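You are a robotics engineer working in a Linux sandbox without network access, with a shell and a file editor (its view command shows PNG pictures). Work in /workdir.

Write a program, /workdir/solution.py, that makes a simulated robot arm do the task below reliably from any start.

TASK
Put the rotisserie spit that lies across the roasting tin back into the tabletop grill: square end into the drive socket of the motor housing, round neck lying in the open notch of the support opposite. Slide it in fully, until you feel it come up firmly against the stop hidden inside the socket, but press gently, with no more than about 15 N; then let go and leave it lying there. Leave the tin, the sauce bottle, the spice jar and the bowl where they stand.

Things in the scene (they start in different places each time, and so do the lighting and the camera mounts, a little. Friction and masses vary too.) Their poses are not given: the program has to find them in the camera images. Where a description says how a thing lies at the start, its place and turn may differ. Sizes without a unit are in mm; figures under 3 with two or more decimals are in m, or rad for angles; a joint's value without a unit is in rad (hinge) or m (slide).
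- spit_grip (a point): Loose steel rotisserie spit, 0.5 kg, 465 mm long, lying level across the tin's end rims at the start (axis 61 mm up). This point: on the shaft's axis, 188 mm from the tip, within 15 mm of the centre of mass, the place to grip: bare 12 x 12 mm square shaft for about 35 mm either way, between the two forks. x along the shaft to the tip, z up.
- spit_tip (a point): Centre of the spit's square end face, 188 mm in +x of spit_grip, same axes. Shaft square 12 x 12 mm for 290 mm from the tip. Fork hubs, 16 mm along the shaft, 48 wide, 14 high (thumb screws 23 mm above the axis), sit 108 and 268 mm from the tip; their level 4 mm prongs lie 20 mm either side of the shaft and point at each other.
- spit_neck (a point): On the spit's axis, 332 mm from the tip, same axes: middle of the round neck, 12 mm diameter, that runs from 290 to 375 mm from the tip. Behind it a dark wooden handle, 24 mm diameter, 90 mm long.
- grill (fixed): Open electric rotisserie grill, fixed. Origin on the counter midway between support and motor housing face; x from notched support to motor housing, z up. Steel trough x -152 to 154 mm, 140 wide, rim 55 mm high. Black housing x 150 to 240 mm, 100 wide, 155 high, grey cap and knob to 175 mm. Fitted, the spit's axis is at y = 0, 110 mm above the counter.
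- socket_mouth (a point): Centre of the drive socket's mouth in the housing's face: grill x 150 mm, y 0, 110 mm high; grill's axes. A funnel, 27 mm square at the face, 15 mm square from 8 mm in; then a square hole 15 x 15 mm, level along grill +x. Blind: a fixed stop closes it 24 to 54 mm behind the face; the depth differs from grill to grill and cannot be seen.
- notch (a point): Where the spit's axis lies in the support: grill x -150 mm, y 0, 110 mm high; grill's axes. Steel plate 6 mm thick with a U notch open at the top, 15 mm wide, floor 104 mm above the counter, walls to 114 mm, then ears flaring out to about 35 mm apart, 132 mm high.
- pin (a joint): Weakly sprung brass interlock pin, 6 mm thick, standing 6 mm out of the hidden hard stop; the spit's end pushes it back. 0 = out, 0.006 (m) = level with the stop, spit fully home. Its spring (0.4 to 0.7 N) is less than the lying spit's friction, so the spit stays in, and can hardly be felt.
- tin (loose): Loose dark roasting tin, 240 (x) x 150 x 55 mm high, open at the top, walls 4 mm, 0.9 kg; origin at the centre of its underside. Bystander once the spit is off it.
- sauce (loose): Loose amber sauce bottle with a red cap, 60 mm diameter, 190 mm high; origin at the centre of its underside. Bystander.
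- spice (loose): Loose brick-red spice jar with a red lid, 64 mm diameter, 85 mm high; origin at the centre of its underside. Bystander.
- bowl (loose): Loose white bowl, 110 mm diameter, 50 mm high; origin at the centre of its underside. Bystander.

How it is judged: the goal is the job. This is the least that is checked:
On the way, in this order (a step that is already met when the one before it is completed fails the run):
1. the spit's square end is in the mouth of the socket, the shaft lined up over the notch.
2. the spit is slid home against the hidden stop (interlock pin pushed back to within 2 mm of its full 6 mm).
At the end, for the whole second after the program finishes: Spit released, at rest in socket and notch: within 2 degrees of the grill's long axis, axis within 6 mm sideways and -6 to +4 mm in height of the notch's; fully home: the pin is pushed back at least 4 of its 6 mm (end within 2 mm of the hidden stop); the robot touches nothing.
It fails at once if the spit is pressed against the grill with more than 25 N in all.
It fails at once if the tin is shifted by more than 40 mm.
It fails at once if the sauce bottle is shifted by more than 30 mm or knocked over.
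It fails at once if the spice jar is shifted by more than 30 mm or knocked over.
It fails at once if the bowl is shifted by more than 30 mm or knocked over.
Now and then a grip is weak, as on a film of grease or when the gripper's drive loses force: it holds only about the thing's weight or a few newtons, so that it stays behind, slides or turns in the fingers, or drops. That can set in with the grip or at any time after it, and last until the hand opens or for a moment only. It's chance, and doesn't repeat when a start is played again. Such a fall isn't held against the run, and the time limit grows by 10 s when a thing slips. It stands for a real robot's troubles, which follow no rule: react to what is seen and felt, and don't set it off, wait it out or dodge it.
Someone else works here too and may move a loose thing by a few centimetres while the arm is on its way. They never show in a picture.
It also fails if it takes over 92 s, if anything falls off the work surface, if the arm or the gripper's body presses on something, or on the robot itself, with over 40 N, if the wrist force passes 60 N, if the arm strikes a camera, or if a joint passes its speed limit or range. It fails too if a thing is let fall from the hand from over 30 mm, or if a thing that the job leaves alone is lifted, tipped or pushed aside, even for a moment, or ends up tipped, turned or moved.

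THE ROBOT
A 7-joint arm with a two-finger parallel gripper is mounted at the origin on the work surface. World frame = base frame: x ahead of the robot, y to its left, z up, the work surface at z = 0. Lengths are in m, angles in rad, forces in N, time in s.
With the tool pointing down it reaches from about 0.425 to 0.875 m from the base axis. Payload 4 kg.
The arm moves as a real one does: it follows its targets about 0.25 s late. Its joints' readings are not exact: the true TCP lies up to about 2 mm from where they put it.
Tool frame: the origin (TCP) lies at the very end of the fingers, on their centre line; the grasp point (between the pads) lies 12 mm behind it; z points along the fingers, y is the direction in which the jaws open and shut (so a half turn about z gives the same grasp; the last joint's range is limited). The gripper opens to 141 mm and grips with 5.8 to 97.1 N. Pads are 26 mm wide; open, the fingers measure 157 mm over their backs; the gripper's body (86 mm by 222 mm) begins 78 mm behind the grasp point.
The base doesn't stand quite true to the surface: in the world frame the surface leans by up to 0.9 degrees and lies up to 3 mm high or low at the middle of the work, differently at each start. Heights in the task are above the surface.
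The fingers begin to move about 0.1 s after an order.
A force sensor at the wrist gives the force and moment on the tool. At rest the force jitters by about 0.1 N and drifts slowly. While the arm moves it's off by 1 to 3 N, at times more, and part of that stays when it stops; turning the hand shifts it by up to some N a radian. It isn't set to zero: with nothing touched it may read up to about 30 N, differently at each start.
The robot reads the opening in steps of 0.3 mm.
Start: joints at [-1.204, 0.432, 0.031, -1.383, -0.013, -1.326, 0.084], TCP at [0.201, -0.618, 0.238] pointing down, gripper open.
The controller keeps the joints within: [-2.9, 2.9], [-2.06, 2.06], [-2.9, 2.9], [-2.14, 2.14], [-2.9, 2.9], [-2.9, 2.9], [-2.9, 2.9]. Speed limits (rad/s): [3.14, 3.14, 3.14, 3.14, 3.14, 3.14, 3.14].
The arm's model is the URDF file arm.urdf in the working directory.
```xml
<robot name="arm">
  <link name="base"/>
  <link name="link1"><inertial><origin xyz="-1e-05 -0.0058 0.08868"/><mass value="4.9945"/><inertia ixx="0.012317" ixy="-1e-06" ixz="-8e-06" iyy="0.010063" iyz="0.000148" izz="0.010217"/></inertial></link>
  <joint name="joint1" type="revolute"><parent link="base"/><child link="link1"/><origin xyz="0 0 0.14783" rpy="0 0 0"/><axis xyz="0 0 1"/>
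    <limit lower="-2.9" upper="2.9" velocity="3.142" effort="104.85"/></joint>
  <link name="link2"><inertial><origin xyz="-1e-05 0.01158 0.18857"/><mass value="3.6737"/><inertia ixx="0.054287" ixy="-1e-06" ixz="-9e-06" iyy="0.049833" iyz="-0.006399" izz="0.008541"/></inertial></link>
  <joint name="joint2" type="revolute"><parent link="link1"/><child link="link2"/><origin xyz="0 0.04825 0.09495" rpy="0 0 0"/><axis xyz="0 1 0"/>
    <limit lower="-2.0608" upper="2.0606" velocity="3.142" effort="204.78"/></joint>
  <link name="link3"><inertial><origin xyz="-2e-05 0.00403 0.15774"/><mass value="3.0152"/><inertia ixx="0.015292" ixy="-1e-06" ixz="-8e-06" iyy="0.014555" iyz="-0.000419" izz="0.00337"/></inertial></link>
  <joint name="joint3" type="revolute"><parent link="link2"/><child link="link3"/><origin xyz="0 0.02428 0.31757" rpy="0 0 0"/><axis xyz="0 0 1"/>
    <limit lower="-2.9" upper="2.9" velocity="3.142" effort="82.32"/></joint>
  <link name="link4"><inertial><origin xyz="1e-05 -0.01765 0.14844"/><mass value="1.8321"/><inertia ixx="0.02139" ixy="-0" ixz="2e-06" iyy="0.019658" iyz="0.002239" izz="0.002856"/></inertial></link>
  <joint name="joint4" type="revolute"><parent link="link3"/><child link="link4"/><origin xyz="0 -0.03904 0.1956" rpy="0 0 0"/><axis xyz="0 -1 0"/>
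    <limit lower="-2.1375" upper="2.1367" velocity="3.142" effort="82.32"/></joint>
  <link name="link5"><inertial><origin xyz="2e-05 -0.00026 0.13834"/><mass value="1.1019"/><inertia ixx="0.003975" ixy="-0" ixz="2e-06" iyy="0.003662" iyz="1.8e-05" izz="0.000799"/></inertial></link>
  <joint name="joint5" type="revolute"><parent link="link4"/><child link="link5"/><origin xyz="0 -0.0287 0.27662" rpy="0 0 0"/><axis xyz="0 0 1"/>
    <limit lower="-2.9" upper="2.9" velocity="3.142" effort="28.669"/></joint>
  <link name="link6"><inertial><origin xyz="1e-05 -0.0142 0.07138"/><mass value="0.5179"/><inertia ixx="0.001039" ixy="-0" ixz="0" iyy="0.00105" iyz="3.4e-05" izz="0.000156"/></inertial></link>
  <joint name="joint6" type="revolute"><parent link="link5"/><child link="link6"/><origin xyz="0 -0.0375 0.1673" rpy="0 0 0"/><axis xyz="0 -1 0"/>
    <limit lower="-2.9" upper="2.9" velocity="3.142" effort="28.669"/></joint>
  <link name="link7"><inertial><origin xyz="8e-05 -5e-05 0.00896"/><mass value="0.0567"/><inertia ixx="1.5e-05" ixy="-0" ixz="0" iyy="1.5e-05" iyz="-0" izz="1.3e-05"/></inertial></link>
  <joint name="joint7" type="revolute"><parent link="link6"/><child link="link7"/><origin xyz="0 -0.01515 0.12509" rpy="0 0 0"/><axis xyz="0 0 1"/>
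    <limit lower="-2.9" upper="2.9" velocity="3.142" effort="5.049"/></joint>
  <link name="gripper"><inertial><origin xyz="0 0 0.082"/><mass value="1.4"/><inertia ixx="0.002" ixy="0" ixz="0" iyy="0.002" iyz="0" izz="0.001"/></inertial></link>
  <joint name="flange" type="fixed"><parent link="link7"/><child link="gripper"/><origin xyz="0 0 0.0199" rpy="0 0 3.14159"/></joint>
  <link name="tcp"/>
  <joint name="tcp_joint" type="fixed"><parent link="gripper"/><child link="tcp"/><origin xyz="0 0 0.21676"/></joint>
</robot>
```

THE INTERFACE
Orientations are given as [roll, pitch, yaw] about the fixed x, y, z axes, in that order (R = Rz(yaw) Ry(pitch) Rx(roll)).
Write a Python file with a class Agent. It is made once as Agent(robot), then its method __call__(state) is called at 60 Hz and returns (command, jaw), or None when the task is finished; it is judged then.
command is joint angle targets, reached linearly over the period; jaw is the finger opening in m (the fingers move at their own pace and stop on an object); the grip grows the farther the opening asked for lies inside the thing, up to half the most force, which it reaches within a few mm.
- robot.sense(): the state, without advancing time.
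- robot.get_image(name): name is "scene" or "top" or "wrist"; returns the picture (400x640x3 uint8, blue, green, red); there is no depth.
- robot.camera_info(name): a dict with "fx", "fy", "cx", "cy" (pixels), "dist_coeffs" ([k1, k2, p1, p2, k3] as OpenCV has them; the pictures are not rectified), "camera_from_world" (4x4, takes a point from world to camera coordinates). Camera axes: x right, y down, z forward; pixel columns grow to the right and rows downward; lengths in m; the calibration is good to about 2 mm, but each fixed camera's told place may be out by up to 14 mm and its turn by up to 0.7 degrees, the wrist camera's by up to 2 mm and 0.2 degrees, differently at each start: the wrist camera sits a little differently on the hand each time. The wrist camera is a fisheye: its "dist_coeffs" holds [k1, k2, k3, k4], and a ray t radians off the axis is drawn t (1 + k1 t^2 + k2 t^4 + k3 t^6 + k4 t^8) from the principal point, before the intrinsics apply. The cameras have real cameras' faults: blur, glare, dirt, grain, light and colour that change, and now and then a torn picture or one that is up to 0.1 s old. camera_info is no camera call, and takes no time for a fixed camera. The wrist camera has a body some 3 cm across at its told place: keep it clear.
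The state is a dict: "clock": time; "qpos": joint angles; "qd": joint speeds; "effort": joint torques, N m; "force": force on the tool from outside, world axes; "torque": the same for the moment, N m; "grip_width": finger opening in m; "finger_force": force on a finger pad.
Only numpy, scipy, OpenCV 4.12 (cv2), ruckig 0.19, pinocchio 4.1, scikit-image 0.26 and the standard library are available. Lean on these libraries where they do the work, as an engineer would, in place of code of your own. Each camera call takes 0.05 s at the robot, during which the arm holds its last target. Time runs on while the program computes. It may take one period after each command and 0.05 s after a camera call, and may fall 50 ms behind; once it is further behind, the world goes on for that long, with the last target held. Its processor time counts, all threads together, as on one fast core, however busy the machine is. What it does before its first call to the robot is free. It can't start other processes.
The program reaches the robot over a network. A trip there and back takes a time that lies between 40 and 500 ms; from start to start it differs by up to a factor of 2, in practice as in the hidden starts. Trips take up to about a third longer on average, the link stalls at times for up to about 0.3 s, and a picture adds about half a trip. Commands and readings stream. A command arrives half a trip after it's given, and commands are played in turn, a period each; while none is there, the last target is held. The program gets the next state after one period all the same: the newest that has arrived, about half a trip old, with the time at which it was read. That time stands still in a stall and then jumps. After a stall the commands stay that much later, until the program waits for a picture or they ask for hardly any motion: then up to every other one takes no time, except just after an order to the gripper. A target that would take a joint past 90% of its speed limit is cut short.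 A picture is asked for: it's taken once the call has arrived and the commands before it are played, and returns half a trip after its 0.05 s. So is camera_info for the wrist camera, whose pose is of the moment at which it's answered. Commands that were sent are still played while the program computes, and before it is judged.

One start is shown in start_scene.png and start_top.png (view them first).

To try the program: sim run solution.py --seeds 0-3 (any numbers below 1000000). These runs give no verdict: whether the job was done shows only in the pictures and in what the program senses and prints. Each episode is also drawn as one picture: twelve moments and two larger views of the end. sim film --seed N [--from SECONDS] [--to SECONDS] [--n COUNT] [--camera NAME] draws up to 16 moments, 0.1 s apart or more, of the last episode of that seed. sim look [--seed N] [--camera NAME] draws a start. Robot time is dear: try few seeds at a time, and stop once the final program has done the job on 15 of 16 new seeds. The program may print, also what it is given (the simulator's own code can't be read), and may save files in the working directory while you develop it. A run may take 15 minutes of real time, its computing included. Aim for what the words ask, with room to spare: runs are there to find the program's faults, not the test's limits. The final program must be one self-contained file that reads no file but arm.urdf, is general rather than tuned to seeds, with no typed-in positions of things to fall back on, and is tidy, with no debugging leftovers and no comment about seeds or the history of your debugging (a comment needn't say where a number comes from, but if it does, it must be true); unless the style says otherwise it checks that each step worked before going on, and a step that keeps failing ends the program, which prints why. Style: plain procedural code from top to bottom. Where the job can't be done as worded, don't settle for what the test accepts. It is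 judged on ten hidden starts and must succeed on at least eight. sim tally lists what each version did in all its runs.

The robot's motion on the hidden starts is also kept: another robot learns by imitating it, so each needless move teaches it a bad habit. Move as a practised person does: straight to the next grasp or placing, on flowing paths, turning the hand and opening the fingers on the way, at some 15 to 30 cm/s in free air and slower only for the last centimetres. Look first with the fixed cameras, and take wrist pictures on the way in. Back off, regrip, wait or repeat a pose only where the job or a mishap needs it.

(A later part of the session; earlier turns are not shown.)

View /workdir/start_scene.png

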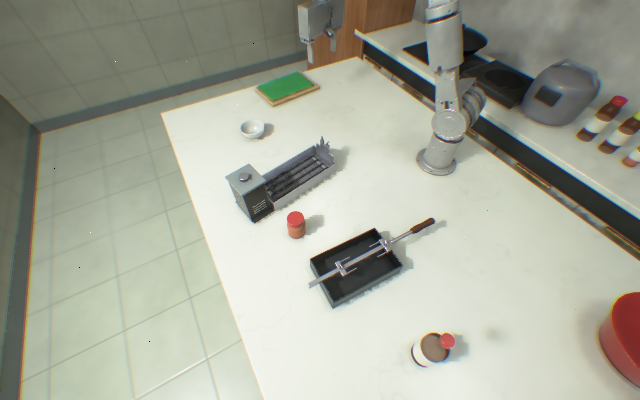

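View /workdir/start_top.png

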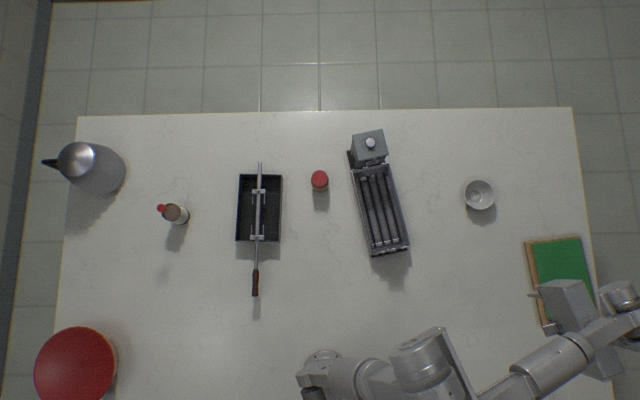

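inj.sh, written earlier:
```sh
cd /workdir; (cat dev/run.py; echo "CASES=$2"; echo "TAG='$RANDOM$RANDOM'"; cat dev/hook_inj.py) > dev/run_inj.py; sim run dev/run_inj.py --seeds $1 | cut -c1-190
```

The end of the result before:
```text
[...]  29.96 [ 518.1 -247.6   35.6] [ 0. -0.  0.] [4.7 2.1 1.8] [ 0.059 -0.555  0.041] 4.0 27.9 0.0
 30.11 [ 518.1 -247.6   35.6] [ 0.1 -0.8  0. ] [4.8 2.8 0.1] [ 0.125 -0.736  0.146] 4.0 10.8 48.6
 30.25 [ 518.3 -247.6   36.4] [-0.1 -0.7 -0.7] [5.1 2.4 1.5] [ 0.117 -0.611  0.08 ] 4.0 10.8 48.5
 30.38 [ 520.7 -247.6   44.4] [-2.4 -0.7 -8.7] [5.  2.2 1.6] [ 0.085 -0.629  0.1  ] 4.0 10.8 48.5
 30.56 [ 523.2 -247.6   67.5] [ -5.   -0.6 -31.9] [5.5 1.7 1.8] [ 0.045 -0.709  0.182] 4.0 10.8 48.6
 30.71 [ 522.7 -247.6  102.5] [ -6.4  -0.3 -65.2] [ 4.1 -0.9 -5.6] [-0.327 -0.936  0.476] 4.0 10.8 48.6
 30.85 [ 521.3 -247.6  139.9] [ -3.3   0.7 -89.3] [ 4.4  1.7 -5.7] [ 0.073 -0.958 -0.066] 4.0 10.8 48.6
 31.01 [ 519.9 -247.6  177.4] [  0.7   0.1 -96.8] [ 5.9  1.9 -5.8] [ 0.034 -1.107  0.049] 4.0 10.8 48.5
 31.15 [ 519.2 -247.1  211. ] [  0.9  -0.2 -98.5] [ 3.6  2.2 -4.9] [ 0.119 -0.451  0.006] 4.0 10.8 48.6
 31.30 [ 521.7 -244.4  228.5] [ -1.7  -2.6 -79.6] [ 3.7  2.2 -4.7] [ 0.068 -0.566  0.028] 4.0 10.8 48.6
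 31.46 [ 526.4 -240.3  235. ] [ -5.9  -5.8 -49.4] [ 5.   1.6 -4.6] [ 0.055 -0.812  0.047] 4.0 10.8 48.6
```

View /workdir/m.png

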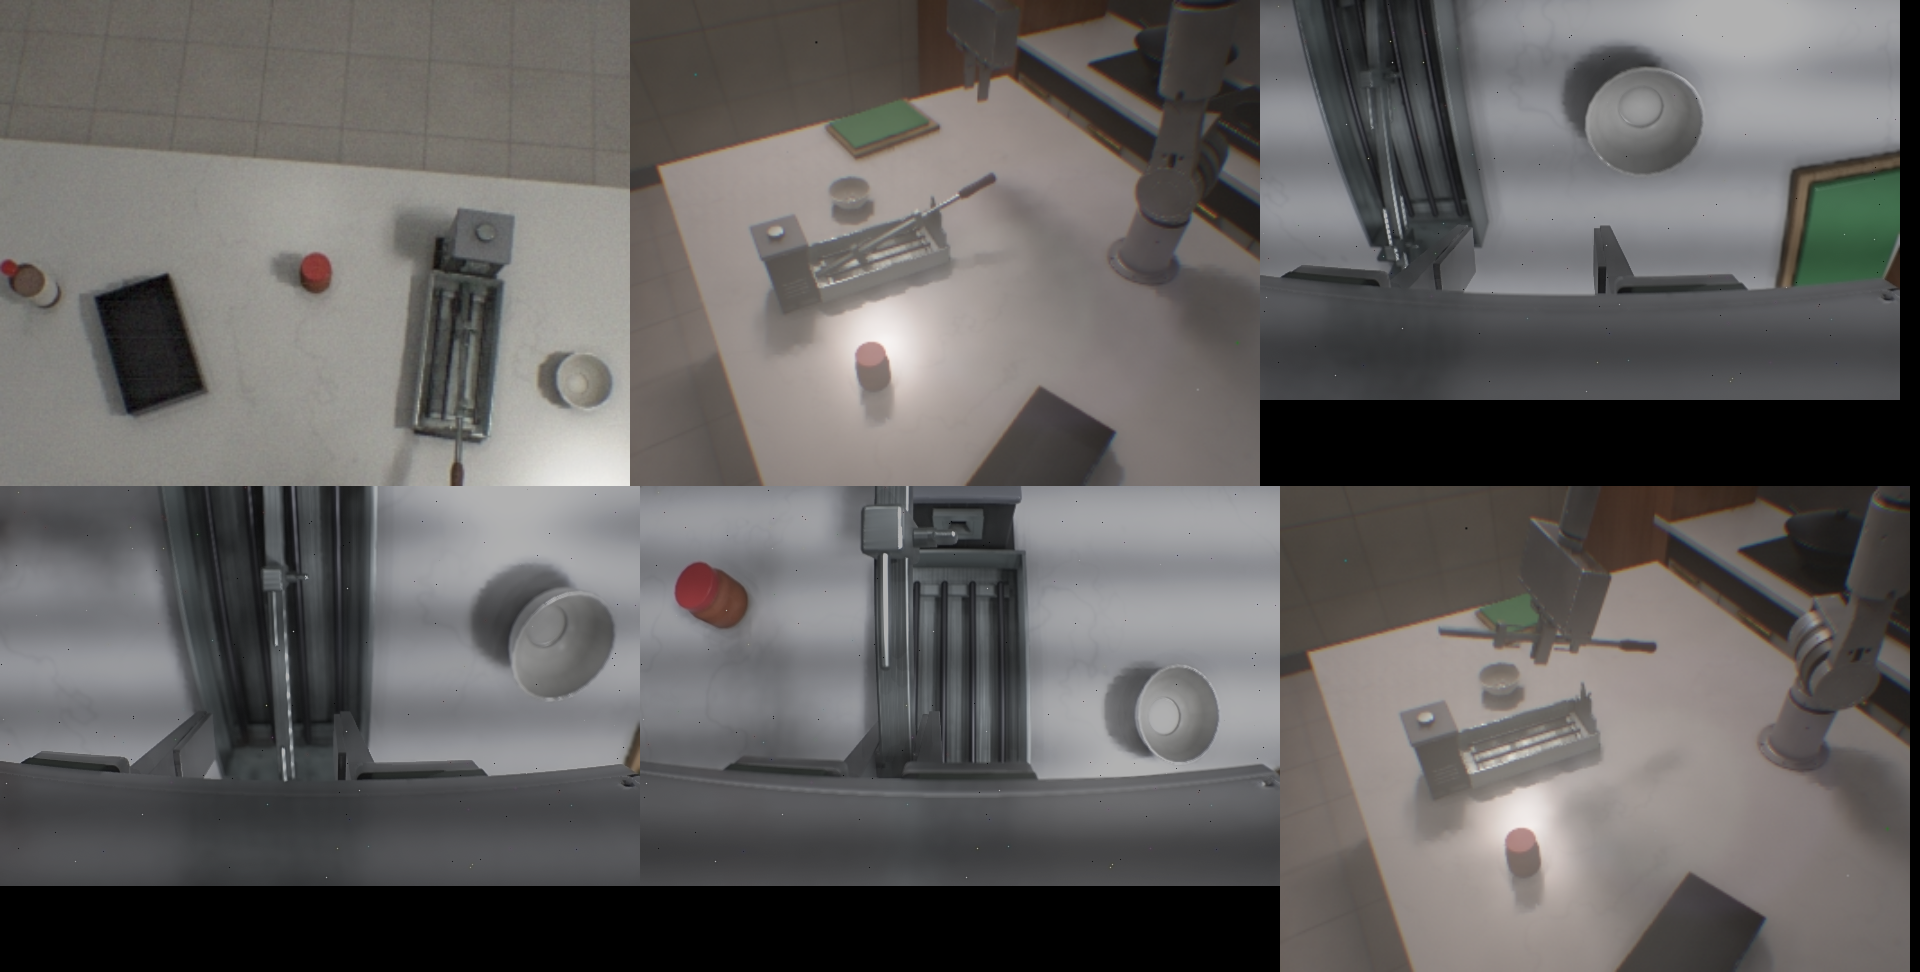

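```bash
cd /workdir && cat dev/a_vision.py
```

```bash
cd /workdir && cat dev/b_arm.py
```

```bash
cd /workdir && cat dev/c_job.py; cat dev/hook.py dev/inj.sh dev/lib.py; sim tally
```

```text
"""Put the rotisserie spit from the roasting tin back into the grill.

Things are found by fitting edge models to the pictures: roughly with the top camera, then
finely with the wrist camera on the way in. The neck is laid in the notch by touch, and the
spit is slid home, yielding to side forces, until the stop is felt. The steps are generators
that yield one command per control period; job() at the bottom strings them together.
"""
from types import SimpleNamespace

import cv2
import numpy as np
import pinocchio as pin
from numpy.linalg import inv, norm
from scipy.spatial.transform import Rotation
from scipy.stats import qmc

cv2.setNumThreads(1)

MM = 1e-3
DT = 1 / 60

TIP = 0.188             # from the spit's grip point to its square end
SPAN = 0.300            # from the notch to the socket's mouth
SPIT_WEIGHT = 4.9
ON_TIN = 0.061          # height of the spit's axis on the tin
PAD = 0.012             # from the fingertips to the middle of the pads
FLANGE = 0.21676        # from the fingertips to the point that moments are read about
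CRUISE = 0.235          # fingertip height that clears everything on the counter
STANDOFF = 0.011        # the square end waits this far from the mouth while the neck is lowered
TOO_SHALLOW, TOO_DEEP = 0.019, 0.060        # the stop lies between these depths
JAW_WIDE, JAW_CLEAR, JAW_NARROW, JAW_LIGHT, JAW_SHUT = 0.060, 0.040, 0.016, 0.0118, 0.004
PUSH_FIRM, PUSH_LIMIT = 6.0, 8.5
NECK_LOAD = 1.0         # how much of the spit's weight rests in the notch while it slides


class Mishap(Exception):
    """The spit is not where it should be and has to be picked up afresh."""


class Failure(Exception):
    """The job can't go on."""


# ---------------------------------------------------------------- poses

def pose(xyz=(0, 0, 0), rpy=(0, 0, 0)):
    T = np.eye(4)
    T[:3, :3] = pin.rpy.rpyToMatrix(*map(float, rpy))
    T[:3, 3] = xyz
    return T


def six(T):
    """[x, y, z, roll, pitch, yaw] of a pose."""
    return np.r_[T[:3, 3], pin.rpy.matrixToRpy(T[:3, :3].copy())]


def apply(T, points):
    return np.asarray(points) @ T[:3, :3].T + T[:3, 3]


def raised(T, z):
    """The pose lifted to height z, if it is lower."""
    return pose((0, 0, max(0, z - T[2, 3]))) @ T


def unrolled(T):
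    p = six(T)
    return pose(p[:3], (0, p[4], p[5]))


# ---------------------------------------------------------------- edge models (sizes in mm)
# A model is a pair: short pieces of outline, and blocks that can hide them. Bevelled parts
# are entered a little smaller than they are, as they show in the pictures.

def edge(a, b, outside=0, half=(0, 0, 0), radius=0):
    """Pieces of the outline on the right of a bar that runs from a to b.

    The bar's section is a box of half sizes `half`, or round. `outside` is 1 where the
    picture is brighter to the right, -1 where it is darker and 0 where it may be either.
    """
    a, b = np.array(a, float), np.array(b, float)
    length = norm(b - a)
    n = max(1, round(length / 16))
    return [np.r_[(a + (b - a) * (i + 0.5) / n) * MM, (b - a) / length, np.array(half) * MM,
                  radius * MM, length / n * MM, outside] for i in range(n)]


def bar(a, b, outside=0, half=(0, 0, 0), radius=0):
    return edge(a, b, outside, half, radius) + edge(b, a, outside, half, radius)


def blocks(*ranges):
    """Boxes, each given as its (x, y, z) ranges."""
    return np.transpose(ranges, (0, 2, 1)) * MM


def spit_model():
    edges = bar((-70, 0, 0), (70, 0, 0), half=(0, 5.6, 5.6))                    # shaft
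    edges += bar((90, 0, 0), (186, 0, 0), half=(0, 5.6, 5.6))
    edges += edge((188, -6, 0), (188, 6, 0), half=(0, 0, 6))
    for s in (-1, 1):                                                           # forks
        edges += bar((80 * s - 7, 0, 0), (80 * s + 7, 0, 0), half=(0, 23.6, 6))
        for y in (-1, 1):
            edges += bar((80 * s, 8 * y, 0), (80 * s, 23 * y, 0), half=(7.6, 0, 6))
            edges += bar((38 * s, 20 * y, 0), (70 * s, 20 * y, 0), radius=1.7)
    edges += bar((-185, 0, 0), (-104, 0, 0), radius=6)                          # neck
    edges += 2 * bar((-275, 0, 0), (-189, 0, 0), 1, radius=11.5)                # handle
    edges += 2 * edge((-277, 8, 0), (-277, -8, 0), 1, half=(0, 0, 6))
    return np.array(edges), blocks([(-102, 188), (-6, 6), (-6, 6)], [(72, 88), (-24, 24), (-6, 6)],
                                   [(-88, -72), (-24, 24), (-6, 6)])


def tin_model():
    """The tin's rim, with the origin at the height of the axis of a spit lying on it."""
    edges = bar((-115, 0, -6), (115, 0, -6), 1, half=(0, 74.5, 0))
    edges += bar((0, -70, -6), (0, 70, -6), 1, half=(119.5, 0, 0))
    return np.array(edges), blocks([(-277, 188), (-12, 12), (-6, 6)])


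def grill_model(close):
    """The grill as it shows from close by, or from afar."""
    edges = 2 * edge((150, 48, 158), (150, -48, 158), -1, half=(0, 0, 3))       # cap's front
    for y in (-45, -15, 15, 45):                                                # heating rods
        edges += bar((-124, y, 28), (124, y, 28), 1, radius=4)[::1 if close else 2]
    if close:
        for s in (-1, 1):
            edges += edge((-145 * s, 65.5 * s, 55), (145 * s, 65.5 * s, 55), -1)    # inside of the rim
            for y in (-30, 0, 30):                                              # cross bars
                edges += bar((120 * s, y - 9, 22.5), (120 * s, y + 9, 22.5), -1, half=(5.6, 0, 5))
        edges += edge((154, -50, 55), (154, 50, 55), -1)                        # rim at the housing
        edges += 2 * edge((150, 18, 86.5), (150, -18, 86.5), -1)                # socket's boss
        edges += 2 * bar((150, 0, 90), (150, 0, 130), -1, half=(0, 22.6, 0))
    else:
        edges += bar((-150, 0, 34), (150, 0, 34), 1, half=(0, 70, 21))          # trough
        edges += 2 * bar((152, 0, 158), (240, 0, 158), 1, half=(0, 52, 2))      # cap
        edges += 2 * edge((242, -50, 158), (242, 50, 158), 1)
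    return np.array(edges), blocks([(-152, 154), (66, 70), (13, 55)], [(-152, 154), (-70, -66), (13, 55)],
                                   [(-153, -147), (-66, 66), (13, 75)], [(-153, -147), (-25, 25), (13, 115)],
                                   [(150, 154), (-70, 70), (13, 55)], [(160, 240), (-50, 50), (0, 155)],
                                   [(151, 242), (-51, 51), (155, 160)])


SPIT, TIN, GRILL, GRILL_AFAR = spit_model(), tin_model(), grill_model(True), grill_model(False)
SPIT_COVER = blocks([(-102, 188), (-8, 8), (-8, 8)], [(70, 90), (-26, 26), (-8, 8)],
                    [(33, 70), (17, 23), (-3, 3)], [(33, 70), (-23, -17), (-3, 3)])
HAND_COVER = blocks([(-45, 45), (-113, 113), (85, 300)], [(-16, 16), (-30, 30), (-2, 90)])
SOBOL = 2 * qmc.Sobol(6, seed=0).random(65536) - 1


# ---------------------------------------------------------------- pictures

def lens_of(info, wrist):
    """Camera matrix of the rectified picture, the maps that make it, and its usable pixels."""
    K = np.array([[info["fx"], 0, info["cx"]], [0, info["fy"], info["cy"]], [0, 0, 1]])
    dist = np.asarray(info["dist_coeffs"], float)
    if wrist:
        flat = K + [[0, 0, 80], [0, 0, 50], [0, 0, 0]]
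        u, v = cv2.fisheye.initUndistortRectifyMap(K, dist, np.eye(3), flat, (800, 360), cv2.CV_32FC1)
    else:
        flat = K
        u, v = cv2.initUndistortRectifyMap(K, dist, None, K, (640, 400), cv2.CV_32FC1)
    last_row = 270 if wrist else 396        # the gripper's body fills the bottom of a wrist picture
    return flat, u, v, (u > 3) & (u < 636) & (v > 3) & (v < last_row)


def make_view(image, lens, camera):
    """A rectified picture in log brightness; `covers` lists (pose, blocks) that are in the way."""
    K, u, v, valid = lens
    grey = cv2.cvtColor(image, cv2.COLOR_BGR2GRAY).astype(np.float32)
    median = cv2.medianBlur(grey, 3)
    grey = np.where(abs(grey - median) > 40, median, grey)
    grey = np.log(grey + 1 + 0.5 * float(np.percentile(grey[::4, ::4], 70)))
    grey = cv2.remap(grey, u, v, cv2.INTER_LINEAR, borderMode=cv2.BORDER_REPLICATE)
    return SimpleNamespace(grey=grey, valid=valid, K=K, camera=camera, covers=[], maps={})


def halved(view):
    """The view at half size, where bevels, streaks and highlights no longer look like edges."""
    return SimpleNamespace(grey=cv2.pyrDown(view.grey), valid=view.valid[::2, ::2], camera=view.camera,
                           K=view.K * [[0.5], [0.5], [1]], covers=view.covers, maps={})


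def project(view, points):
    return points[..., :2] / np.maximum(points[..., 2:], 0.02) * view.K.diagonal()[:2] + view.K[:2, 2]


def hidden(points, eye, boxes):
    """Which points lie behind one of the boxes, seen from the eye."""
    ray = (points - eye)[:, None, None, :] + 1e-9
    t = (boxes + np.array([[0.7 * MM], [-0.7 * MM]]) - eye) / ray
    enter, leave = t.min(2).max(2), t.max(2).min(2)
    return ((enter < leave) & (enter < 1) & (leave > 0)).any(1)


def outline(model, T, view, crop=True):
    """Places, directions, lengths and contrast signs of the pieces that show, in the thing's frame."""
    edges, boxes = model
    to_camera = inv(view.camera) @ T
    eye = inv(to_camera)[:3, 3]
    along = edges[:, 3:6]
    normal = np.cross(edges[:, :3] - eye, along)
    normal /= norm(normal, axis=1, keepdims=True)
    point = edges[:, :3] + np.sign(normal) * edges[:, 6:9] + normal * edges[:, 9:10]
    seen = ~hidden(point, eye, boxes)
    for frame, cover in view.covers:
        local = inv(frame) @ T
        seen &= ~hidden(apply(local, point), apply(local, eye), cover)
    if crop:
        u, v = np.rint(project(view, apply(to_camera, point))).astype(int).T
        h, w = view.valid.shape
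        seen &= view.valid[v.clip(0, h - 1), u.clip(0, w - 1)] & (u >= 0) & (u < w) & (v >= 0) & (v < h)
    return point[seen], along[seen], edges[seen, 10], edges[seen, 11]


def edge_maps(view, reach):
    """Edge strength in 16 signed, then 16 unsigned directions, spread over `reach` pixels."""
    if reach not in view.maps:
        grey = cv2.GaussianBlur(view.grey, None, 0.7)
        size, angle = cv2.cartToPolar(cv2.Sobel(grey, -1, 1, 0) / 8, cv2.Sobel(grey, -1, 0, 1) / 8)
        strength = (255 * size ** 2 / (size ** 2 + 0.04 ** 2) * view.valid).astype(np.uint8)
        sector = np.rint(angle * (32 / np.pi)).astype(np.uint8) % 64
        disc = cv2.getStructuringElement(cv2.MORPH_ELLIPSE, (2 * reach - 1,) * 2)
        signed = []
        for k in range(16):
            off = (np.arange(256) - 4 * k + 32) % 64 - 32
            share = (255 * np.clip(1.6 - abs(off) / 4, 0, 1)).astype(np.uint8)
            layer = cv2.multiply(strength, cv2.LUT(sector, share), scale=1 / 255)
            signed.append(cv2.blur(cv2.dilate(layer, disc), ((reach + 1) | 1,) * 2))
        maps = np.array(signed + 2 * [cv2.max(signed[k], signed[k + 8]) for k in range(8)])
        maps[:, [0, -1], :] = maps[:, :, [0, -1]] = 0
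        view.maps[reach] = maps
    return view.maps[reach]


def scores(pieces, centre, offsets, view, reach):
    """For each [x, y, z, roll, pitch, yaw] offset from the centre, how well the pieces lie on edges."""
    point, along, _, outside = pieces
    maps = edge_maps(view, reach)
    P = view.K @ (inv(view.camera) @ centre)[:3]
    R = np.float32(P[:, :3] @ Rotation.from_euler("xyz", offsets[:, 3:]).as_matrix())
    p = R @ np.float32(point.T) + np.float32(offsets[:, :3] @ P[:, :3].T + P[:, 3])[:, :, None]
    d = R @ np.float32(along.T)
    u, v = p[:, 0] / p[:, 2], p[:, 1] / p[:, 2]
    k = np.int32(np.rint(np.arctan2(d[:, 0] - u * d[:, 2], v * d[:, 2] - d[:, 1]) * (8 / np.pi)))
    k = ((k + 8 * np.int32(outside < 0)) & 15) + 16 * np.int32(outside == 0)
    _, h, w = maps.shape
    return maps.take((k * h + np.int32((v + 0.5).clip(0, h - 1))) * w + np.int32((u + 0.5).clip(0, w - 1))).mean(1)


def search(model, views, centre, span, count, reaches=(4, 3, 2, 2, 1)):
    """The pose within `span` of the centre (in its own axes) whose outline best meets the edges."""
    span = np.array(span, float)
    outlines = [outline(model, centre, view, crop=False) for view in views]
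    pixel = norm(views[0].camera[:3, 3] - centre[:3, 3]) / views[0].K[0, 0]
    rng = np.random.default_rng(0)
    offsets = span * SOBOL[:count]
    for i, reach in enumerate(reaches):
        thin = 2 if i == 0 else 1
        score = sum(scores([a[::thin] for a in pieces], centre, offsets, view, reach)
                    for pieces, view in zip(outlines, views))
        best = offsets[np.argsort(-score)[:max(6, 96 >> i)]]
        step = np.minimum(span / 4, 0.8 * reach * pixel * np.array([1, 1, 1.5, 40, 8, 6]))
        tries = np.repeat(best, 1200 // len(best), 0)
        offsets = np.vstack([best, (tries + rng.normal(size=tries.shape) * step).clip(-span, span)])
    return centre @ pose(best[0, :3], best[0, 3:])


def measure(model, T, view, reach):
    """Each piece's distance in pixels to its edge, with the distance's Jacobian and a weight."""
    point, along, length, outside = outline(model, T, view)
    if not len(point):
        return np.zeros(0), np.zeros((0, 6)), np.zeros(0)
    to_camera = inv(view.camera) @ T
    p, d = apply(to_camera, point), along @ to_camera[:3, :3].T
    normal = np.cross(p, d)
    normal /= norm(normal[:, :2], axis=1, keepdims=True)
    line = project(view, p[:, None] + d[:, None] * length[:, None, None] * np.linspace(-0.4, 0.4, 7)[:, None])
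    steps = np.arange(-reach - 1.5, reach + 1.6, 0.5)
    grid = line[:, :, None] + normal[:, None, None, :2] * steps[:, None]
    profile = cv2.remap(view.grey, np.float32(grid.reshape(len(p), -1, 2)), None, cv2.INTER_LINEAR,
                        borderMode=cv2.BORDER_REPLICATE).reshape(len(p), 7, -1).mean(1)
    slope, steps = (profile[:, 4:] - profile[:, :-4]) / 2, steps[3:-3]
    slope = np.where(outside[:, None] == 0, abs(slope), slope * outside[:, None])
    left, mid, right = slope[:, :-2], slope[:, 1:-1], slope[:, 2:]
    merit = np.where((mid >= left) & (mid > right), mid * np.exp(-0.5 * (steps / reach) ** 2), 0)
    rows, k = np.arange(len(p)), merit.argmax(1)
    left, mid, right = left[rows, k], mid[rows, k], right[rows, k]
    distance = steps[k] + 0.25 * ((right - left) / np.maximum(2 * mid - left - right, 1e-6)).clip(-1, 1)
    weight = (merit[rows, k] > 0) * mid ** 2 / (mid ** 2 + 0.025 ** 2)
    pull = normal @ to_camera[:3, :3] * (view.K[0, 0] / p[:, 2:])
    return distance, np.hstack([pull, np.cross(point, pull)]), weight


def fit(model, views, start, sigma, reaches=(3, 2, 2, 2)):
    """Refine a pose, known to `sigma`, on the edges. Returns it and the share of its outline found."""
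    T, stiffness = start, 1 / np.square(sigma)
    for reach in reaches:
        distance, J, weight = map(np.concatenate, zip(*(measure(model, T, view, reach) for view in views)))
        drift, step = six(inv(start) @ T), np.zeros(6)
        for _ in range(4):
            w = weight / (1 + ((distance - J @ step) / (0.3 * reach)) ** 2)
            step = np.linalg.solve(J.T * w @ J + np.diag(stiffness), J.T @ (w * distance) - stiffness * drift)
        T = T @ pose(step[:3], step[3:])
    return T, weight[abs(distance) < 1.2].sum() / max(len(weight), 20)


# ---------------------------------------------------------------- what each picture tells

def roughly(model, view, centre, span, count):
    """A thing standing level on the counter, in a fixed camera's view."""
    T = search(model, [view], centre, span, count)
    T = search(model, [view], T, (0.03, 0.03, 0, 0, 0, 0.05), 1024, (2, 2, 1))
    return fit(model, [view], T, (0.02, 0.02, 0.001, 0.002, 0.002, 0.03), (2, 2, 2))


def spit_anywhere(views):
    """A spit lying at any tilt, from the top and scene cameras. Each third of the counter offers one."""
    rivals = []
    for y in (-0.3, 0, 0.3):
        spit = search(SPIT, views[:1], pose((0.55, y, 0.05)), (0.25, 0.2, 0, 0, 0, 1.1), 32768)
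        spit = search(SPIT, views, spit, (0.03, 0.03, 0.08, 0, 0.45, 0.12), 8192, (4, 3, 3, 2, 2, 1))
        rivals.append(fit(SPIT, views, spit, (0.01, 0.01, 0.01, 0.01, 0.03, 0.03), (2, 2, 2)))
    return max(rivals, key=lambda rival: rival[1])


def spit_on_tin(view, guess):
    """The spit from above. Its height comes from the tin's rim, which is much wider."""
    small = halved(view)
    spit = search(SPIT, [small], guess, (0.075, 0.075, 0.006, 0, 0, 0.3), 16384)
    tin = search(TIN, [small], spit, (0.04, 0.025, 0.008, 0, 0, 0.12), 2048, (3, 2, 1))
    tin, tin_share = fit(TIN, [view], tin, (0.01, 0.01, 0.01, 0.003, 0.003, 0.03), (4, 3, 2, 2))
    spit[2, 3] = tin[2, 3]
    spit, share = fit(SPIT, [small], spit, (0.01, 0.01, 0.0002, 0.0002, 0.0002, 0.03))
    return spit, share if tin_share > 0.4 else 0


def spit_between_pads(view, expected):
    """Where the camera sees a freshly gripped spit: this cancels the error in the camera's mount."""
    small = halved(view)
    spit = search(SPIT, [small], expected, (0.004, 0.006, 0, 0, 0, 0.01), 512, (2, 2, 1))
    return fit(SPIT, [small], spit, (0.01, 0.01, 0.0002, 0.001, 0.001, 0.005))


def spit_from_side(view, expected):
    """The carried spit in the scene camera. Only its tilt is of use: that camera's place is not exact."""
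    spit = search(SPIT, [view], expected, (0.045, 0, 0.05, 0, 0.6, 0), 16384, (3, 2, 2, 1))
    return fit(SPIT, [view], spit, (0.01, 0.0005, 0.01, 0.001, 0.03, 0.0005), (2, 2, 2))


def spit_in_hand(view, expected):
    """The carried spit, of known tilt, which may have slid between the pads."""
    small, sigma = halved(view), (0.005, 0.0004, 0.008, 0.002, 0.002, 0.001)
    spit, share = fit(SPIT, [small], expected, sigma)
    slid = search(SPIT, [small], expected, (0.03, 0, 0.008, 0, 0, 0), 1024, (3, 2, 1))
    slid, slid_share = fit(SPIT, [small], slid, sigma)
    return (slid, slid_share) if slid_share > share + 0.04 else (spit, share)


def grill_from_close(view, guess):
    """The grill past the carried spit. Its rods and bars repeat, so the neighbouring fits compete."""
    grill = search(GRILL, [view], guess, (0.04, 0.04, 0.008, 0, 0, 0.04), 8192)
    sigma = (0.01, 0.01, 0.01, 0.006, 0.006, 0.02)
    for shifts in ([(0, y, 0) for y in (-34.5, -30, -25.5, -4.5, 0, 4.5, 25.5, 30, 34.5)],
                   [(x, 0, 0) for x in (-10, 0, 10)]):
        rivals = [fit(GRILL, [view], grill @ pose(np.multiply(shift, MM)), sigma) for shift in shifts]
        grill, _ = max(rivals, key=lambda rival: rival[1])
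    return fit(GRILL, [view], pose(grill[:3, 3], (0, 0, six(grill)[5])), sigma)


def spit_in_grill(view, expected):
    """The released spit, which may lie some way short of where it is expected."""
    small = halved(view)
    spit = search(SPIT, [small], expected @ pose((-0.02, 0, 0)), (0.03, 0.005, 0, 0, 0, 0.012), 2048, (3, 2, 1))
    return fit(SPIT, [small], spit, (0.005, 0.005, 0.001, 0.002, 0.002, 0.01))
```

```text

# ---------------------------------------------------------------- the arm
# The hand's frame sits at the TCP, with z up the fingers and x to the wrist camera's side.

ARM = pin.buildModelFromUrdf("arm.urdf")
ARM_DATA = ARM.createData()
TCP = ARM.getFrameId("tcp")
FLIP = np.diag([1.0, -1.0, -1.0, 1.0])


def hand_at(q):
    pin.framesForwardKinematics(ARM, ARM_DATA, np.asarray(q, float))
    return ARM_DATA.oMf[TCP].homogeneous @ FLIP


def joints_for(hand, q):
    """Inverse kinematics near q, with the third joint left where it is."""
    for _ in range(3):
        now = hand_at(q)
        error = np.r_[hand[:3, 3] - now[:3, 3], pin.log3(hand[:3, :3] @ now[:3, :3].T)]
        J = pin.computeFrameJacobian(ARM, ARM_DATA, q, TCP, pin.LOCAL_WORLD_ALIGNED)
        J[:, 2] = 0
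        q = q + J.T @ np.linalg.solve(J @ J.T + 1e-4 * np.eye(6), error)
        q = q.clip(ARM.lowerPositionLimit + 0.02, ARM.upperPositionLimit - 0.02)
    return q


def lean_for(place):
    """The tilt that the hand needs to reach a place too close to the base for it to point straight down."""
    return pose(rpy=(0, np.clip(3.5 * (0.43 - norm(place[:2, 3])), 0, 0.28), 0))


def hand_now(arm):
    return hand_at(arm.state["qpos"])


def wrench(arm):
    return np.r_[arm.state["force"], arm.state["torque"]]


def step(arm, target=None):
    """One control period, towards a new target or holding the last. Watches over a held spit."""
    if target is not None:
        arm.target, arm.q = target, joints_for(target, arm.q)
    yield arm.q, arm.jaw
    if arm.held is not None and arm.state["grip_width"] < 0.008:
        raise Mishap("the spit slipped out of the fingers")


def wait(arm, seconds, until=lambda: False):
    """Hold for a time, or until the condition is met. Returns whether it was."""
    for _ in range(round(seconds / DT)):
        if until():
            return True
        yield from step(arm)
    return False


def settle(arm, within=0.8 * MM):
    """Hold until the readings show that the arm has caught up."""
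    yield from wait(arm, 1.5, lambda: norm(hand_now(arm)[:3, 3] - arm.target[:3, 3]) < within
                    and abs(arm.state["qd"]).max() < 25 * within)


def path(start, legs, blend=0.5):
    """Hand poses, one per period, along (pose, speed) legs with the corners rounded."""
    points, times = [six(start)], [0.0]
    for hand, speed in legs:
        points.append(six(hand))
        change = points[-1] - points[-2]
        times.append(times[-1] + max(norm(change[:3]) / speed, norm(change[3:]) / 1.0, DT))
    window = np.hanning(round(blend / DT))
    t = np.arange(-blend, times[-1] + blend + DT, DT)
    smooth = [np.convolve(np.interp(t, times, column), window / window.sum(), "valid")
              for column in np.transpose(points)]
    return [pose(p[:3], p[3:]) for p in np.transpose(smooth)]


def move(arm, *legs):
    for target in path(arm.target, legs):
        yield from step(arm, target)


def travel(arm, goal):
    """Take the empty hand to a viewpoint, over whatever stands between."""
    gap = np.r_[arm.target[:2, 3] - goal[:2, 3], 0]
    legs = []
    if norm(gap) > 0.09:
        legs = [(raised(arm.target, CRUISE), 0.25), (raised(pose(0.07 * gap / norm(gap)) @ goal, CRUISE), 0.3)]
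    yield from move(arm, *legs, (goal, 0.22))
    yield from settle(arm)


def lower_until_touch(arm, force, *legs):
    """Go down along the legs, but stop and ease off if something pushes back with the given force."""
    zero = arm.state["force"]
    for target in path(arm.target, legs) + [legs[-1][0]] * 20:
        yield from step(arm, target)
        if norm(arm.state["force"] - zero) > force:
            yield from step(arm, raised(target, hand_now(arm)[2, 3] + 2 * MM))
            return


def fixed_view(arm, name):
    info = arm.robot.camera_info(name)
    return make_view(arm.robot.get_image(name), lens_of(info, False), inv(info["camera_from_world"]))


def wrist_view(arm):
    image = arm.robot.get_image("wrist")
    arm.state = arm.robot.sense()
    hand, w = hand_now(arm), arm.state["grip_width"] / 2 / MM
    view = make_view(image, arm.lens, hand @ arm.mount)
    view.covers.append((hand, blocks([(-16, 16), (w - 1, w + 18), (-2, 90)], [(-16, 16), (-w - 18, 1 - w), (-2, 90)])))
    return view


def sight(arm, reader, guess, enough):
    """Read a pose from a wrist picture, taking another if it is spoilt. None if none will do."""
    for _ in range(3):
        found, share = reader(wrist_view(arm), guess)
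        if share > enough:
            return found
    return None
```

```text

# ---------------------------------------------------------------- finding and gripping the spit

def look_over_counter(arm):
    """Rough poses of the grill and the spit, searched for all over the space in front of the arm."""
    centre, span = pose((0.6, 0, 0)), (0.22, 0.5, 0, 0, 0, 0.8)
    for _ in range(4):
        view = fixed_view(arm, "top")
        grill, grill_share = roughly(GRILL_AFAR, view, centre, span, 32768)
        spit, spit_share = roughly(SPIT, view, raised(centre, ON_TIN), span, 32768)
        if grill_share > 0.42 and spit_share > 0.65 and norm(grill[:2, 3] - spit[:2, 3]) > 0.14:
            return grill, spit
    raise Failure("the top camera doesn't show the grill and the spit")


def approach_tin(arm, guess):
    """Hover over the tin and locate the spit on it. None if it isn't there."""
    arm.jaw = JAW_WIDE
    for _ in range(3):
        yield from travel(arm, guess @ pose((0, 0, 0.095)))
        spit = sight(arm, spit_on_tin, guess, 0.7)
        if spit is None or norm(spit[:2, 3] - guess[:2, 3]) < 0.04:
            return spit
        guess = spit                # it has been moved, and showed too far off centre to be trusted
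    return None


def approach_fallen(arm, grill):
    """Swing out of the fixed cameras' way, find the spit and hover over it. None if it isn't found."""
    arm.jaw = JAW_WIDE
    bearing = max(np.arctan2(arm.target[1, 3], arm.target[0, 3]) - 0.7, -1.3)
    yield from travel(arm, pose((0.52 * np.cos(bearing), 0.52 * np.sin(bearing), CRUISE), (0, 0, six(grill)[5])))
    views = [fixed_view(arm, name) for name in ("top", "scene")]
    for view in views:              # the grill serves as a landmark to make the two cameras agree
        seen, _ = roughly(GRILL_AFAR, view, grill, (0.04, 0.04, 0, 0, 0, 0.03), 2048)
        view.camera = pose(grill[:3, 3] - seen[:3, 3]) @ view.camera
    spit, share = spit_anywhere(views)
    if share < 0.6:
        return None

    spit = raised(unrolled(spit), 0.03)     # searching no lower keeps the fit off the spit's shadow
    views = []
    for goal in (raised(spit @ pose((0, -0.15, 0.13)), CRUISE), spit @ pose((0, 0, 0.12))):
        yield from travel(arm, goal @ lean_for(goal))
        views.append(halved(wrist_view(arm)))
    spit = search(SPIT, views, spit, (0.035, 0.03, 0.025, 0.7, 0.06, 0.06), 32768, (4, 3, 3, 2, 2, 1))
    spit, share = fit(SPIT, views, spit, (0.01, 0.01, 0.01, 0.2, 0.02, 0.02))
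    return raised(unrolled(spit), 0.008) if share > 0.45 else None


def grip(arm, spit, by_feel):
    """Go down and close on the bare shaft. Returns the wrench that was read with the hand empty."""
    arm.jaw = JAW_CLEAR
    level = spit @ lean_for(spit)
    if by_feel:                     # its height is less sure, so reach deeper, feeling for what lies below
        goal = level @ pose((0, 0, -PAD - 0.006))
        yield from move(arm, (level @ pose((0, 0, 0.025)), 0.15))
        yield from settle(arm, 3 * MM)
        yield from lower_until_touch(arm, 3.5, (raised(goal, 0.008), 0.02), (raised(goal, -0.001), 0.006))
    else:
        yield from move(arm, (level @ pose((0, 0, 0.04)), 0.2), (level @ pose((0, 0, -PAD)), 0.12))
    yield from settle(arm, 4 * MM)
    arm.jaw = JAW_SHUT
    yield from wait(arm, 0.2)
    empty = wrench(arm)
    firm = yield from wait(arm, 1.6, lambda: arm.state["finger_force"] > 30 and arm.state["grip_width"] < 0.0135)
    if not firm or arm.state["grip_width"] < 0.010:
        raise Mishap("the fingers got no firm hold of the shaft")

    hand = hand_now(arm)
    x, _, z = (inv(hand) @ spit)[:3, 3]
    tilt = six(inv(level) @ spit)[3:]
    if arm.centring is None:
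        seen = sight(arm, spit_between_pads, hand @ pose((x, 0, z), tilt), 0.4)
        if seen is None:
            raise Mishap("the spit doesn't show between the fingers")
        x, y, _, _, _, yaw = six(inv(hand) @ seen)
        arm.centring = SimpleNamespace(y=y, yaw=yaw)
    arm.held, arm.hold_is_exact = pose((x, arm.centring.y, z), tilt), not by_feel
    return empty


def let_go(arm, between_prongs):
    """Ease the grip off, so that nothing springs back, then open and lift the hand clear."""
    arm.held = None
    for arm.jaw in np.linspace(0.011, 0.0128, 36):
        yield from step(arm)
    arm.jaw = JAW_NARROW if between_prongs else JAW_CLEAR
    yield from wait(arm, 1.5, lambda: arm.state["grip_width"] > 0.7 * arm.jaw and arm.state["finger_force"] < 1)
    yield from move(arm, (arm.target @ pose((0, 0, 0.1)), 0.2))
    yield from settle(arm)


def set_down(arm, grill):
    """Lower a badly held spit onto the grill, in a light grip in which it can swing level."""
    yield from move(arm, (grill @ pose((-0.07, 0, CRUISE)), 0.1))
    arm.jaw = JAW_LIGHT
    yield from settle(arm)
    yield from lower_until_touch(arm, 4.5, (grill @ pose((-0.07, 0, 0.05)), 0.025))
    yield from let_go(arm, between_prongs=abs(arm.held[0, 3]) > 0.02)


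# ---------------------------------------------------------------- fitting the spit
# `socket` is a level frame at the socket's mouth, with x along the grill.

def check_hold(arm, view):
    """Bring the spit's pose in the hand up to date. Returns whether the hold is still fit to use."""
    hand = hand_now(arm)
    side = fixed_view(arm, "scene")
    side.covers.append((hand, HAND_COVER))
    spit, side_share = spit_from_side(side, hand @ arm.held)
    pitch = six(inv(hand) @ spit)[4]
    if side_share > 0.6 and (not arm.hold_is_exact or abs(pitch - six(arm.held)[4]) > 0.035):
        arm.held, arm.hold_is_exact = pose(arm.held[:3, 3], (0, pitch, 0)), False

    spit, share = spit_in_hand(view, hand @ arm.held @ pose(rpy=(0, 0, arm.centring.yaw)))
    x, _, z = (inv(hand) @ spit)[:3, 3]
    if not arm.hold_is_exact or abs(x - arm.held[0, 3]) > 0.0025 or abs(z - arm.held[2, 3]) > 0.004:
        arm.held[:3, 3] = x, arm.centring.y, max(z, 0.003)
    return (share > 0.4 or side_share > 0.6) and abs(six(arm.held)[4]) < 0.33 and abs(x) < 0.022


def look_at_grill(arm, grill):
    """Lift and carry the spit over the grill, and locate both in one picture. Returns the grill."""
    tip_drop = TIP * abs((arm.target @ arm.held)[2, 0])
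    viewpoint = grill @ pose((-0.032, 0.02, 0.245), (0, -0.33, 0))      # tipped up to see the socket
    yield from move(arm, (arm.target @ pose((0, 0, 0.02)), 0.12),
                    (raised(arm.target, max(0.165 + tip_drop, arm.target[2, 3] + 0.03)), 0.25), (viewpoint, 0.28))
    yield from settle(arm)
    for _ in range(3):
        view = wrist_view(arm)
        usable = check_hold(arm, view)
        view.covers.append((hand_now(arm) @ arm.held, SPIT_COVER))
        seen, share = grill_from_close(view, grill)
        if usable and share > 0.58:
            return seen
    if usable:
        raise Failure("the wrist camera doesn't show the grill")
    yield from set_down(arm, grill)
    raise Mishap("the spit turned or slid too far in the fingers")


def socket_of(grill):
    x, y, _ = apply(grill, (SPAN / 2, 0, 0.11))
    return pose((x, y, apply(grill, (0, 0, 0.11))[2]), (0, 0, six(grill)[5]))


def depth_of(spit, socket):
    """How far the square end is inside the mouth."""
    return apply(inv(socket) @ spit, (TIP, 0, 0))[0]


def lies_in_socket(spit, socket):
    tip, neck = apply(inv(socket) @ spit, [(TIP, 0, 0), (TIP - SPAN, 0, 0)])
    return tip[0] > 0.008 and max(abs(tip[1]), abs(neck[1])) < 0.006 and max(abs(tip[2]), abs(neck[2])) < 0.012


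def loads(arm, socket, zero):
    """The push along the grill, and the (y, z) forces on the spit at the notch and at the socket."""
    force, moment = (wrench(arm) - zero).reshape(2, 3) @ socket[:3, :3]
    lever = apply(inv(socket) @ hand_now(arm), (0, 0, FLANGE)) + (SPAN, 0, 0)
    moment = moment + np.cross(lever, force)
    at_socket = np.array([moment[2], -moment[1]]) / SPAN
    return -force[0], force[1:] - at_socket, at_socket


def lay_in_notch(arm, socket, aim):
    """Lower the neck until the notch is felt, the square end `aim` above the mouth's centre.

    Returns the wrench that was read with the spit hanging free, or None if the notch was missed.
    """
    def hand_for(y, z, depth=-STANDOFF):
        neck = socket @ pose((-SPAN, y, z), (0, -aim / SPAN, 0))
        return neck @ pose((SPAN + depth - TIP, 0, 0)) @ inv(arm.held)

    def neck_height():
        return apply(inv(socket) @ hand_now(arm) @ arm.held, (TIP - SPAN, 0, 0))[2]

    margin = 0.005 if arm.hold_is_exact else 0.014
    approach = path(arm.target, [(hand_for(0, 0.07, -0.016), 0.22), (hand_for(0, margin + 0.022), 0.12),
                                 (hand_for(0, margin), 0.03)], 0.4)
    y, z, hanging = 0.0, margin, [wrench(arm)] * 30
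    while z > -0.025:
        z -= 0 if approach else 0.007 * DT
        yield from step(arm, approach.pop(0) if approach else hand_for(y, z))
        height = neck_height()
        near = height < margin + 0.003
        if not near:
            hanging.append(wrench(arm))
        if height > margin + 0.02:
            continue
        zero = np.mean(hanging[-25:-8], 0)
        _, at_notch, at_socket = loads(arm, socket, zero)
        y += 0.0006 * at_notch[0] * DT if near else 0
        if norm(at_socket) > 4:
            break
        if at_notch[1] > 4.5 or (near and at_notch[1] - abs(at_notch[0]) > 1.2):
            yield from step(arm, hand_for(y, height))
            return zero
    return None


def slide_home(arm, socket, zero):
    """Slide along the grill, yielding sideways. Returns how it ended: "home", "blocked" or "slipping"."""
    notch = socket @ pose((-SPAN, 0, 0))
    start = inv(notch) @ arm.target
    first_depth = depth_of(arm.target @ arm.held, socket)
    advance, shift, swing = 0.0, np.zeros(2), np.zeros(2)
    free_depth, pressed = first_depth, []

    def hand_for():
        return notch @ pose((advance, *shift), (0, -swing[1] / SPAN, swing[0] / SPAN)) @ start

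    for _ in range(round(18 / DT)):
        push, at_notch, at_socket = loads(arm, socket, zero)
        depth = depth_of(hand_now(arm) @ arm.held, socket)
        lead = first_depth + advance - depth
        pressed = pressed + [depth] if push > PUSH_FIRM else []
        patience = 15 if depth > TOO_SHALLOW else 150       # the funnel needs time to steer the end in
        if len(pressed) > patience and depth - pressed[-patience] < 0.3 * MM:
            for advance in np.linspace(advance, advance - lead + 1.5 * MM, 20):
                yield from step(arm, hand_for())
            return "home" if depth > TOO_SHALLOW else "blocked"
        if push < 2.5:
            free_depth = depth
        if depth > max(free_depth + 0.012, TOO_SHALLOW) or depth > TOO_DEEP:
            return "slipping"

        # Force builds up with the target's lead, which is known sooner than the force is read.
        advance += 0.009 * np.clip(1 - push / PUSH_LIMIT, -1, 1) * np.clip((0.0072 - lead) / 0.003, 0.25, 1) * DT
        if push < 4 or depth < TOO_SHALLOW:
            shift += np.clip((0.0006, 0.0003) * (at_notch - (0, NECK_LOAD)), -0.002, 0.002) * DT
            swing += np.clip(0.0006 * at_socket, -0.002, 0.002) * DT
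        yield from step(arm, hand_for())
    return "blocked"


def back_out(arm, socket):
    """Draw the square end back if it would catch on the housing when lifted."""
    depth, y, z = apply(inv(socket) @ arm.target @ arm.held, (TIP, 0, 0))
    if -0.013 < depth < TOO_DEEP and abs(y) < 0.07 and z < 0.05:
        yield from move(arm, (pose(-(depth + 0.014) * socket[:3, 0]) @ arm.target, 0.03))
        yield from settle(arm, 3 * MM)


def put_in(arm, scene):
    """From a fresh grip to the spit in the socket. Returns how the slide ended."""
    for aim in (0, 0.006, -0.006, 0.014, -0.014):
        yield from back_out(arm, socket_of(scene.grill))
        scene.grill = yield from look_at_grill(arm, scene.grill)
        scene.socket = socket_of(scene.grill)
        zero = yield from lay_in_notch(arm, scene.socket, aim)
        ending = "blocked" if zero is None else (yield from slide_home(arm, scene.socket, zero))
        if ending != "blocked":
            return ending
        print("The square end missed the socket; looking again.")
        arm.hold_is_exact = False
    raise Failure("the square end won't go into the socket")


# ---------------------------------------------------------------- the job

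def job(arm):
    info = arm.robot.camera_info("wrist")
    arm.lens, arm.mount = lens_of(info, True), inv(arm.target) @ inv(info["camera_from_world"])
    grill, spit = look_over_counter(arm)
    scene = SimpleNamespace(grill=grill, socket=None)
    spit = yield from approach_tin(arm, spit)

    for _ in range(6):
        fallen = spit is None
        if fallen:
            spit = yield from approach_fallen(arm, scene.grill)
            if spit is None:
                print("The spit wasn't found; looking again.")
                continue
        in_socket = scene.socket is not None and lies_in_socket(spit, scene.socket)
        try:
            empty = yield from grip(arm, spit, fallen)
            if in_socket:
                ending = yield from slide_home(arm, scene.socket, empty - (0, 0, SPIT_WEIGHT, 0, 0, 0))
            else:
                ending = yield from put_in(arm, scene)
        except Mishap as mishap:
            print(f"Gripping afresh: {mishap}.")
            stayed = not fallen and not in_socket and norm(hand_now(arm)[:3, 3] - spit[:3, 3]) < 0.06
            arm.held, arm.jaw = None, JAW_CLEAR
            if arm.state["grip_width"] > 0.008:
                yield from wait(arm, 0.6)
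            spit = (yield from approach_tin(arm, spit)) if stayed else None
            continue

        depth = depth_of(hand_now(arm) @ arm.held, scene.socket)
        yield from let_go(arm, between_prongs=depth > TOO_DEEP)
        spit = sight(arm, spit_in_grill, scene.socket @ pose((depth - TIP, 0, 0)), 0.6)
        if ending == "home" and spit is not None and depth_of(spit, scene.socket) > depth - 0.003:
            print(f"The spit is home, {depth / MM:.0f} mm deep in the socket.")
            return
        print("The spit doesn't lie against the stop; taking hold of it again.")
    raise Failure("the spit kept getting away")


class Agent:
    def __init__(self, robot):
        state = robot.sense()
        q = np.array(state["qpos"], float)
        self.arm = SimpleNamespace(
            robot=robot, state=state, q=q, target=hand_at(q), jaw=state["grip_width"],
            lens=None, mount=None,      # of the wrist camera
            centring=None,              # where that camera sees a shaft that is between the pads
            held=None,                  # the spit's pose in the hand's frame, while it is held
            hold_is_exact=False)
        self.commands = job(self.arm)

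    def __call__(self, state):
        self.arm.state = state
        try:
            return next(self.commands, None)
        except Failure as failure:
            print(f"Giving up: {failure}.")
            return None

import pickle,time,os,traceback
np.set_printoptions(precision=4,suppress=True,linewidth=150)
class _Rec:
    def __init__(s,r): s.r=r;s.pics=[];s.info={}
    def sense(s): return s.r.sense()
    def camera_info(s,n): s.info[n]=s.r.camera_info(n);return s.info[n]
    def get_image(s,n):
        im=s.r.get_image(n);s.pics.append((n,im,s.r.sense()));return im
_A=Agent
class Agent(_A):
    def __init__(s,r):
        s.rec=_Rec(r);s.log=[];s.name='/workdir/data/run_%d.pkl'%(time.time()*1000%1e9);print(s.name);super().__init__(s.rec)
    def dump(s): pickle.dump(dict(pics=s.rec.pics,info=s.rec.info,log=s.log,mount=getattr(s.arm,'mount',None)),open(s.name,'wb'))
    def __call__(s,st):
        try: c=super().__call__(st)
        except Exception: traceback.print_exc(); print(traceback.format_exc()); c=None
        s.log.append((st,None if c is None else (np.array(c[0]),c[1])))
        if c is None: s.dump()
        return c

def _wrap(name):
    f=globals()[name]
    def g(*a,**k):
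        t=time.process_time();r=f(*a,**k);ref=a[1] if name not in('roughly','spit_anywhere') else np.eye(4)
        print('   ',name,'%.2f'%r[1],six(r[0]).round(4),'rel',(six(inv(ref)@r[0])*1e3).round(1),'cpu %.2f'%(time.process_time()-t));return r
    globals()[name]=g
for n in 'roughly spit_anywhere spit_on_tin spit_between_pads spit_from_side spit_in_hand grill_from_close spit_in_grill'.split(): _wrap(n)
def _wrapg(name):
    f=globals()[name]
    def g(arm,*a,**k):
        t=arm.state['clock'];r=yield from f(arm,*a,**k);x=''
        if name in('lay_in_notch','slide_home'): x=(apply(inv(a[0])@hand_now(arm)@arm.held,[(TIP,0,0),(-.112,0,0)])*1e3).round(1).ravel()
        if name=='slide_home': x=(r,x,'peak push/notch/socket/sum',np.max(_L,0).round(1));_L.clear()
        if name=='approach_fallen': x=None if r is None else six(r)
        if name=='look_at_grill': x=(six(arm.held),arm.hold_is_exact)
        print('  %s %.1f-%.1f'%(name,t,arm.state['clock']),x);return r
    globals()[name]=g
for n in 'approach_tin approach_fallen grip look_at_grill lay_in_notch slide_home set_down let_go'.split(): _wrapg(n)
_L=[];_loads=loads
def loads(*a):
    r=_loads(*a);_L.append((r[0],norm(r[1]),norm(r[2]),norm(r[1])+abs(r[0])+norm(r[2])));return r
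cd /workdir; (cat dev/run.py; echo "CASES=$2"; echo "TAG='$RANDOM$RANDOM'"; cat dev/hook_inj.py) > dev/run_inj.py; sim run dev/run_inj.py --seeds $1 | cut -c1-190
import sys,pickle,time,glob
exec(open('/workdir/solution.py').read())
np.set_printoptions(precision=4,suppress=True,linewidth=170)
_s=open('/workdir/dev/v.py').read();exec(_s[_s.index('def draw'):])
def load(n): return pickle.load(open(glob.glob(f'/workdir/data/run_*{n}.pkl')[0],'rb'))
def views(R):
    out=[]
    for n,im,st in R['pics']:
        i=R['info'][n]
        if n=='wrist':
            h=hand_at(st['qpos']);v=make_view(im,lens_of(i,True),h@R['mount']);v.hand=h;w=st['grip_width']*500;v.covers.append((h, blocks([(-16, 16), (w - 1, w + 18), (-2, 90)], [(-16, 16), (-w - 18, 1 - w), (-2, 90)])))
        else: v=make_view(im,lens_of(i,False),inv(i['camera_from_world']))
        v.name=n;v.clock=st['clock'];out.append(v)
    return out
def table(R,t0,t1,k=6):
    for st,c in R['log'][::k]:
        if c is not None and t0<=st['clock']<=t1:
            H=hand_at(c[0]);Y=pose(rpy=(0,0,six(H)[5]))[:3,:3];A=hand_at(st['qpos'])
            print('%6.2f'%st['clock'],(H[:3,3]@Y*1e3).round(1),((A[:3,3]-H[:3,3])@Y*1e3).round(1),(st['force']@Y).round(1),(st['torque']@Y).round(3),'%.1f %.1f %.1f'%(c[1]*1e3,st['grip_width']*1e3,st['finger_force']))
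version 1, dev/probe0.py: 1 runs, on seeds 0; peak wrist force 0 N, highest fall 0 mm, largest shift of a thing to be left alone 0 mm
version 2, dev/probe1.py: 1 runs, on seeds 0; peak wrist force 2 N, highest fall 0 mm, largest shift of a thing to be left alone 0 mm
version 3, dev/run.py: 1 runs, on seeds 1; peak wrist force 9 N, highest fall 9 mm, largest shift of a thing to be left alone 1 mm
version 4, dev/run.py: 3 runs, on seeds 1-3; peak wrist force 14 N, highest fall 0 mm, largest shift of a thing to be left alone 0 mm
version 5, dev/run.py: 4 runs, on seeds 2,4-5,11; peak wrist force 14 N, highest fall 0 mm, largest shift of a thing to be left alone 0 mm
version 6, dev/run_rel.py: 2 runs, on seeds 4,6; peak wrist force 14 N, highest fall 0 mm, largest shift of a thing to be left alone 1 mm
version 7, dev/run_inj.py: 3 runs, on seeds 7-9; peak wrist force 34 N, highest fall 124 mm, largest shift of a thing to be left alone 0 mm
version 8, dev/run_inj.py: 4 runs, on seeds 10,12-14; peak wrist force 13 N, highest fall 134 mm, largest shift of a thing to be left alone 0 mm
version 9, dev/run_inj.py: 3 runs, on seeds 14-16; peak wrist force 12 N, highest fall 80 mm, largest shift of a thing to be left alone 0 mm
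The program as it stands hasn't run.
```

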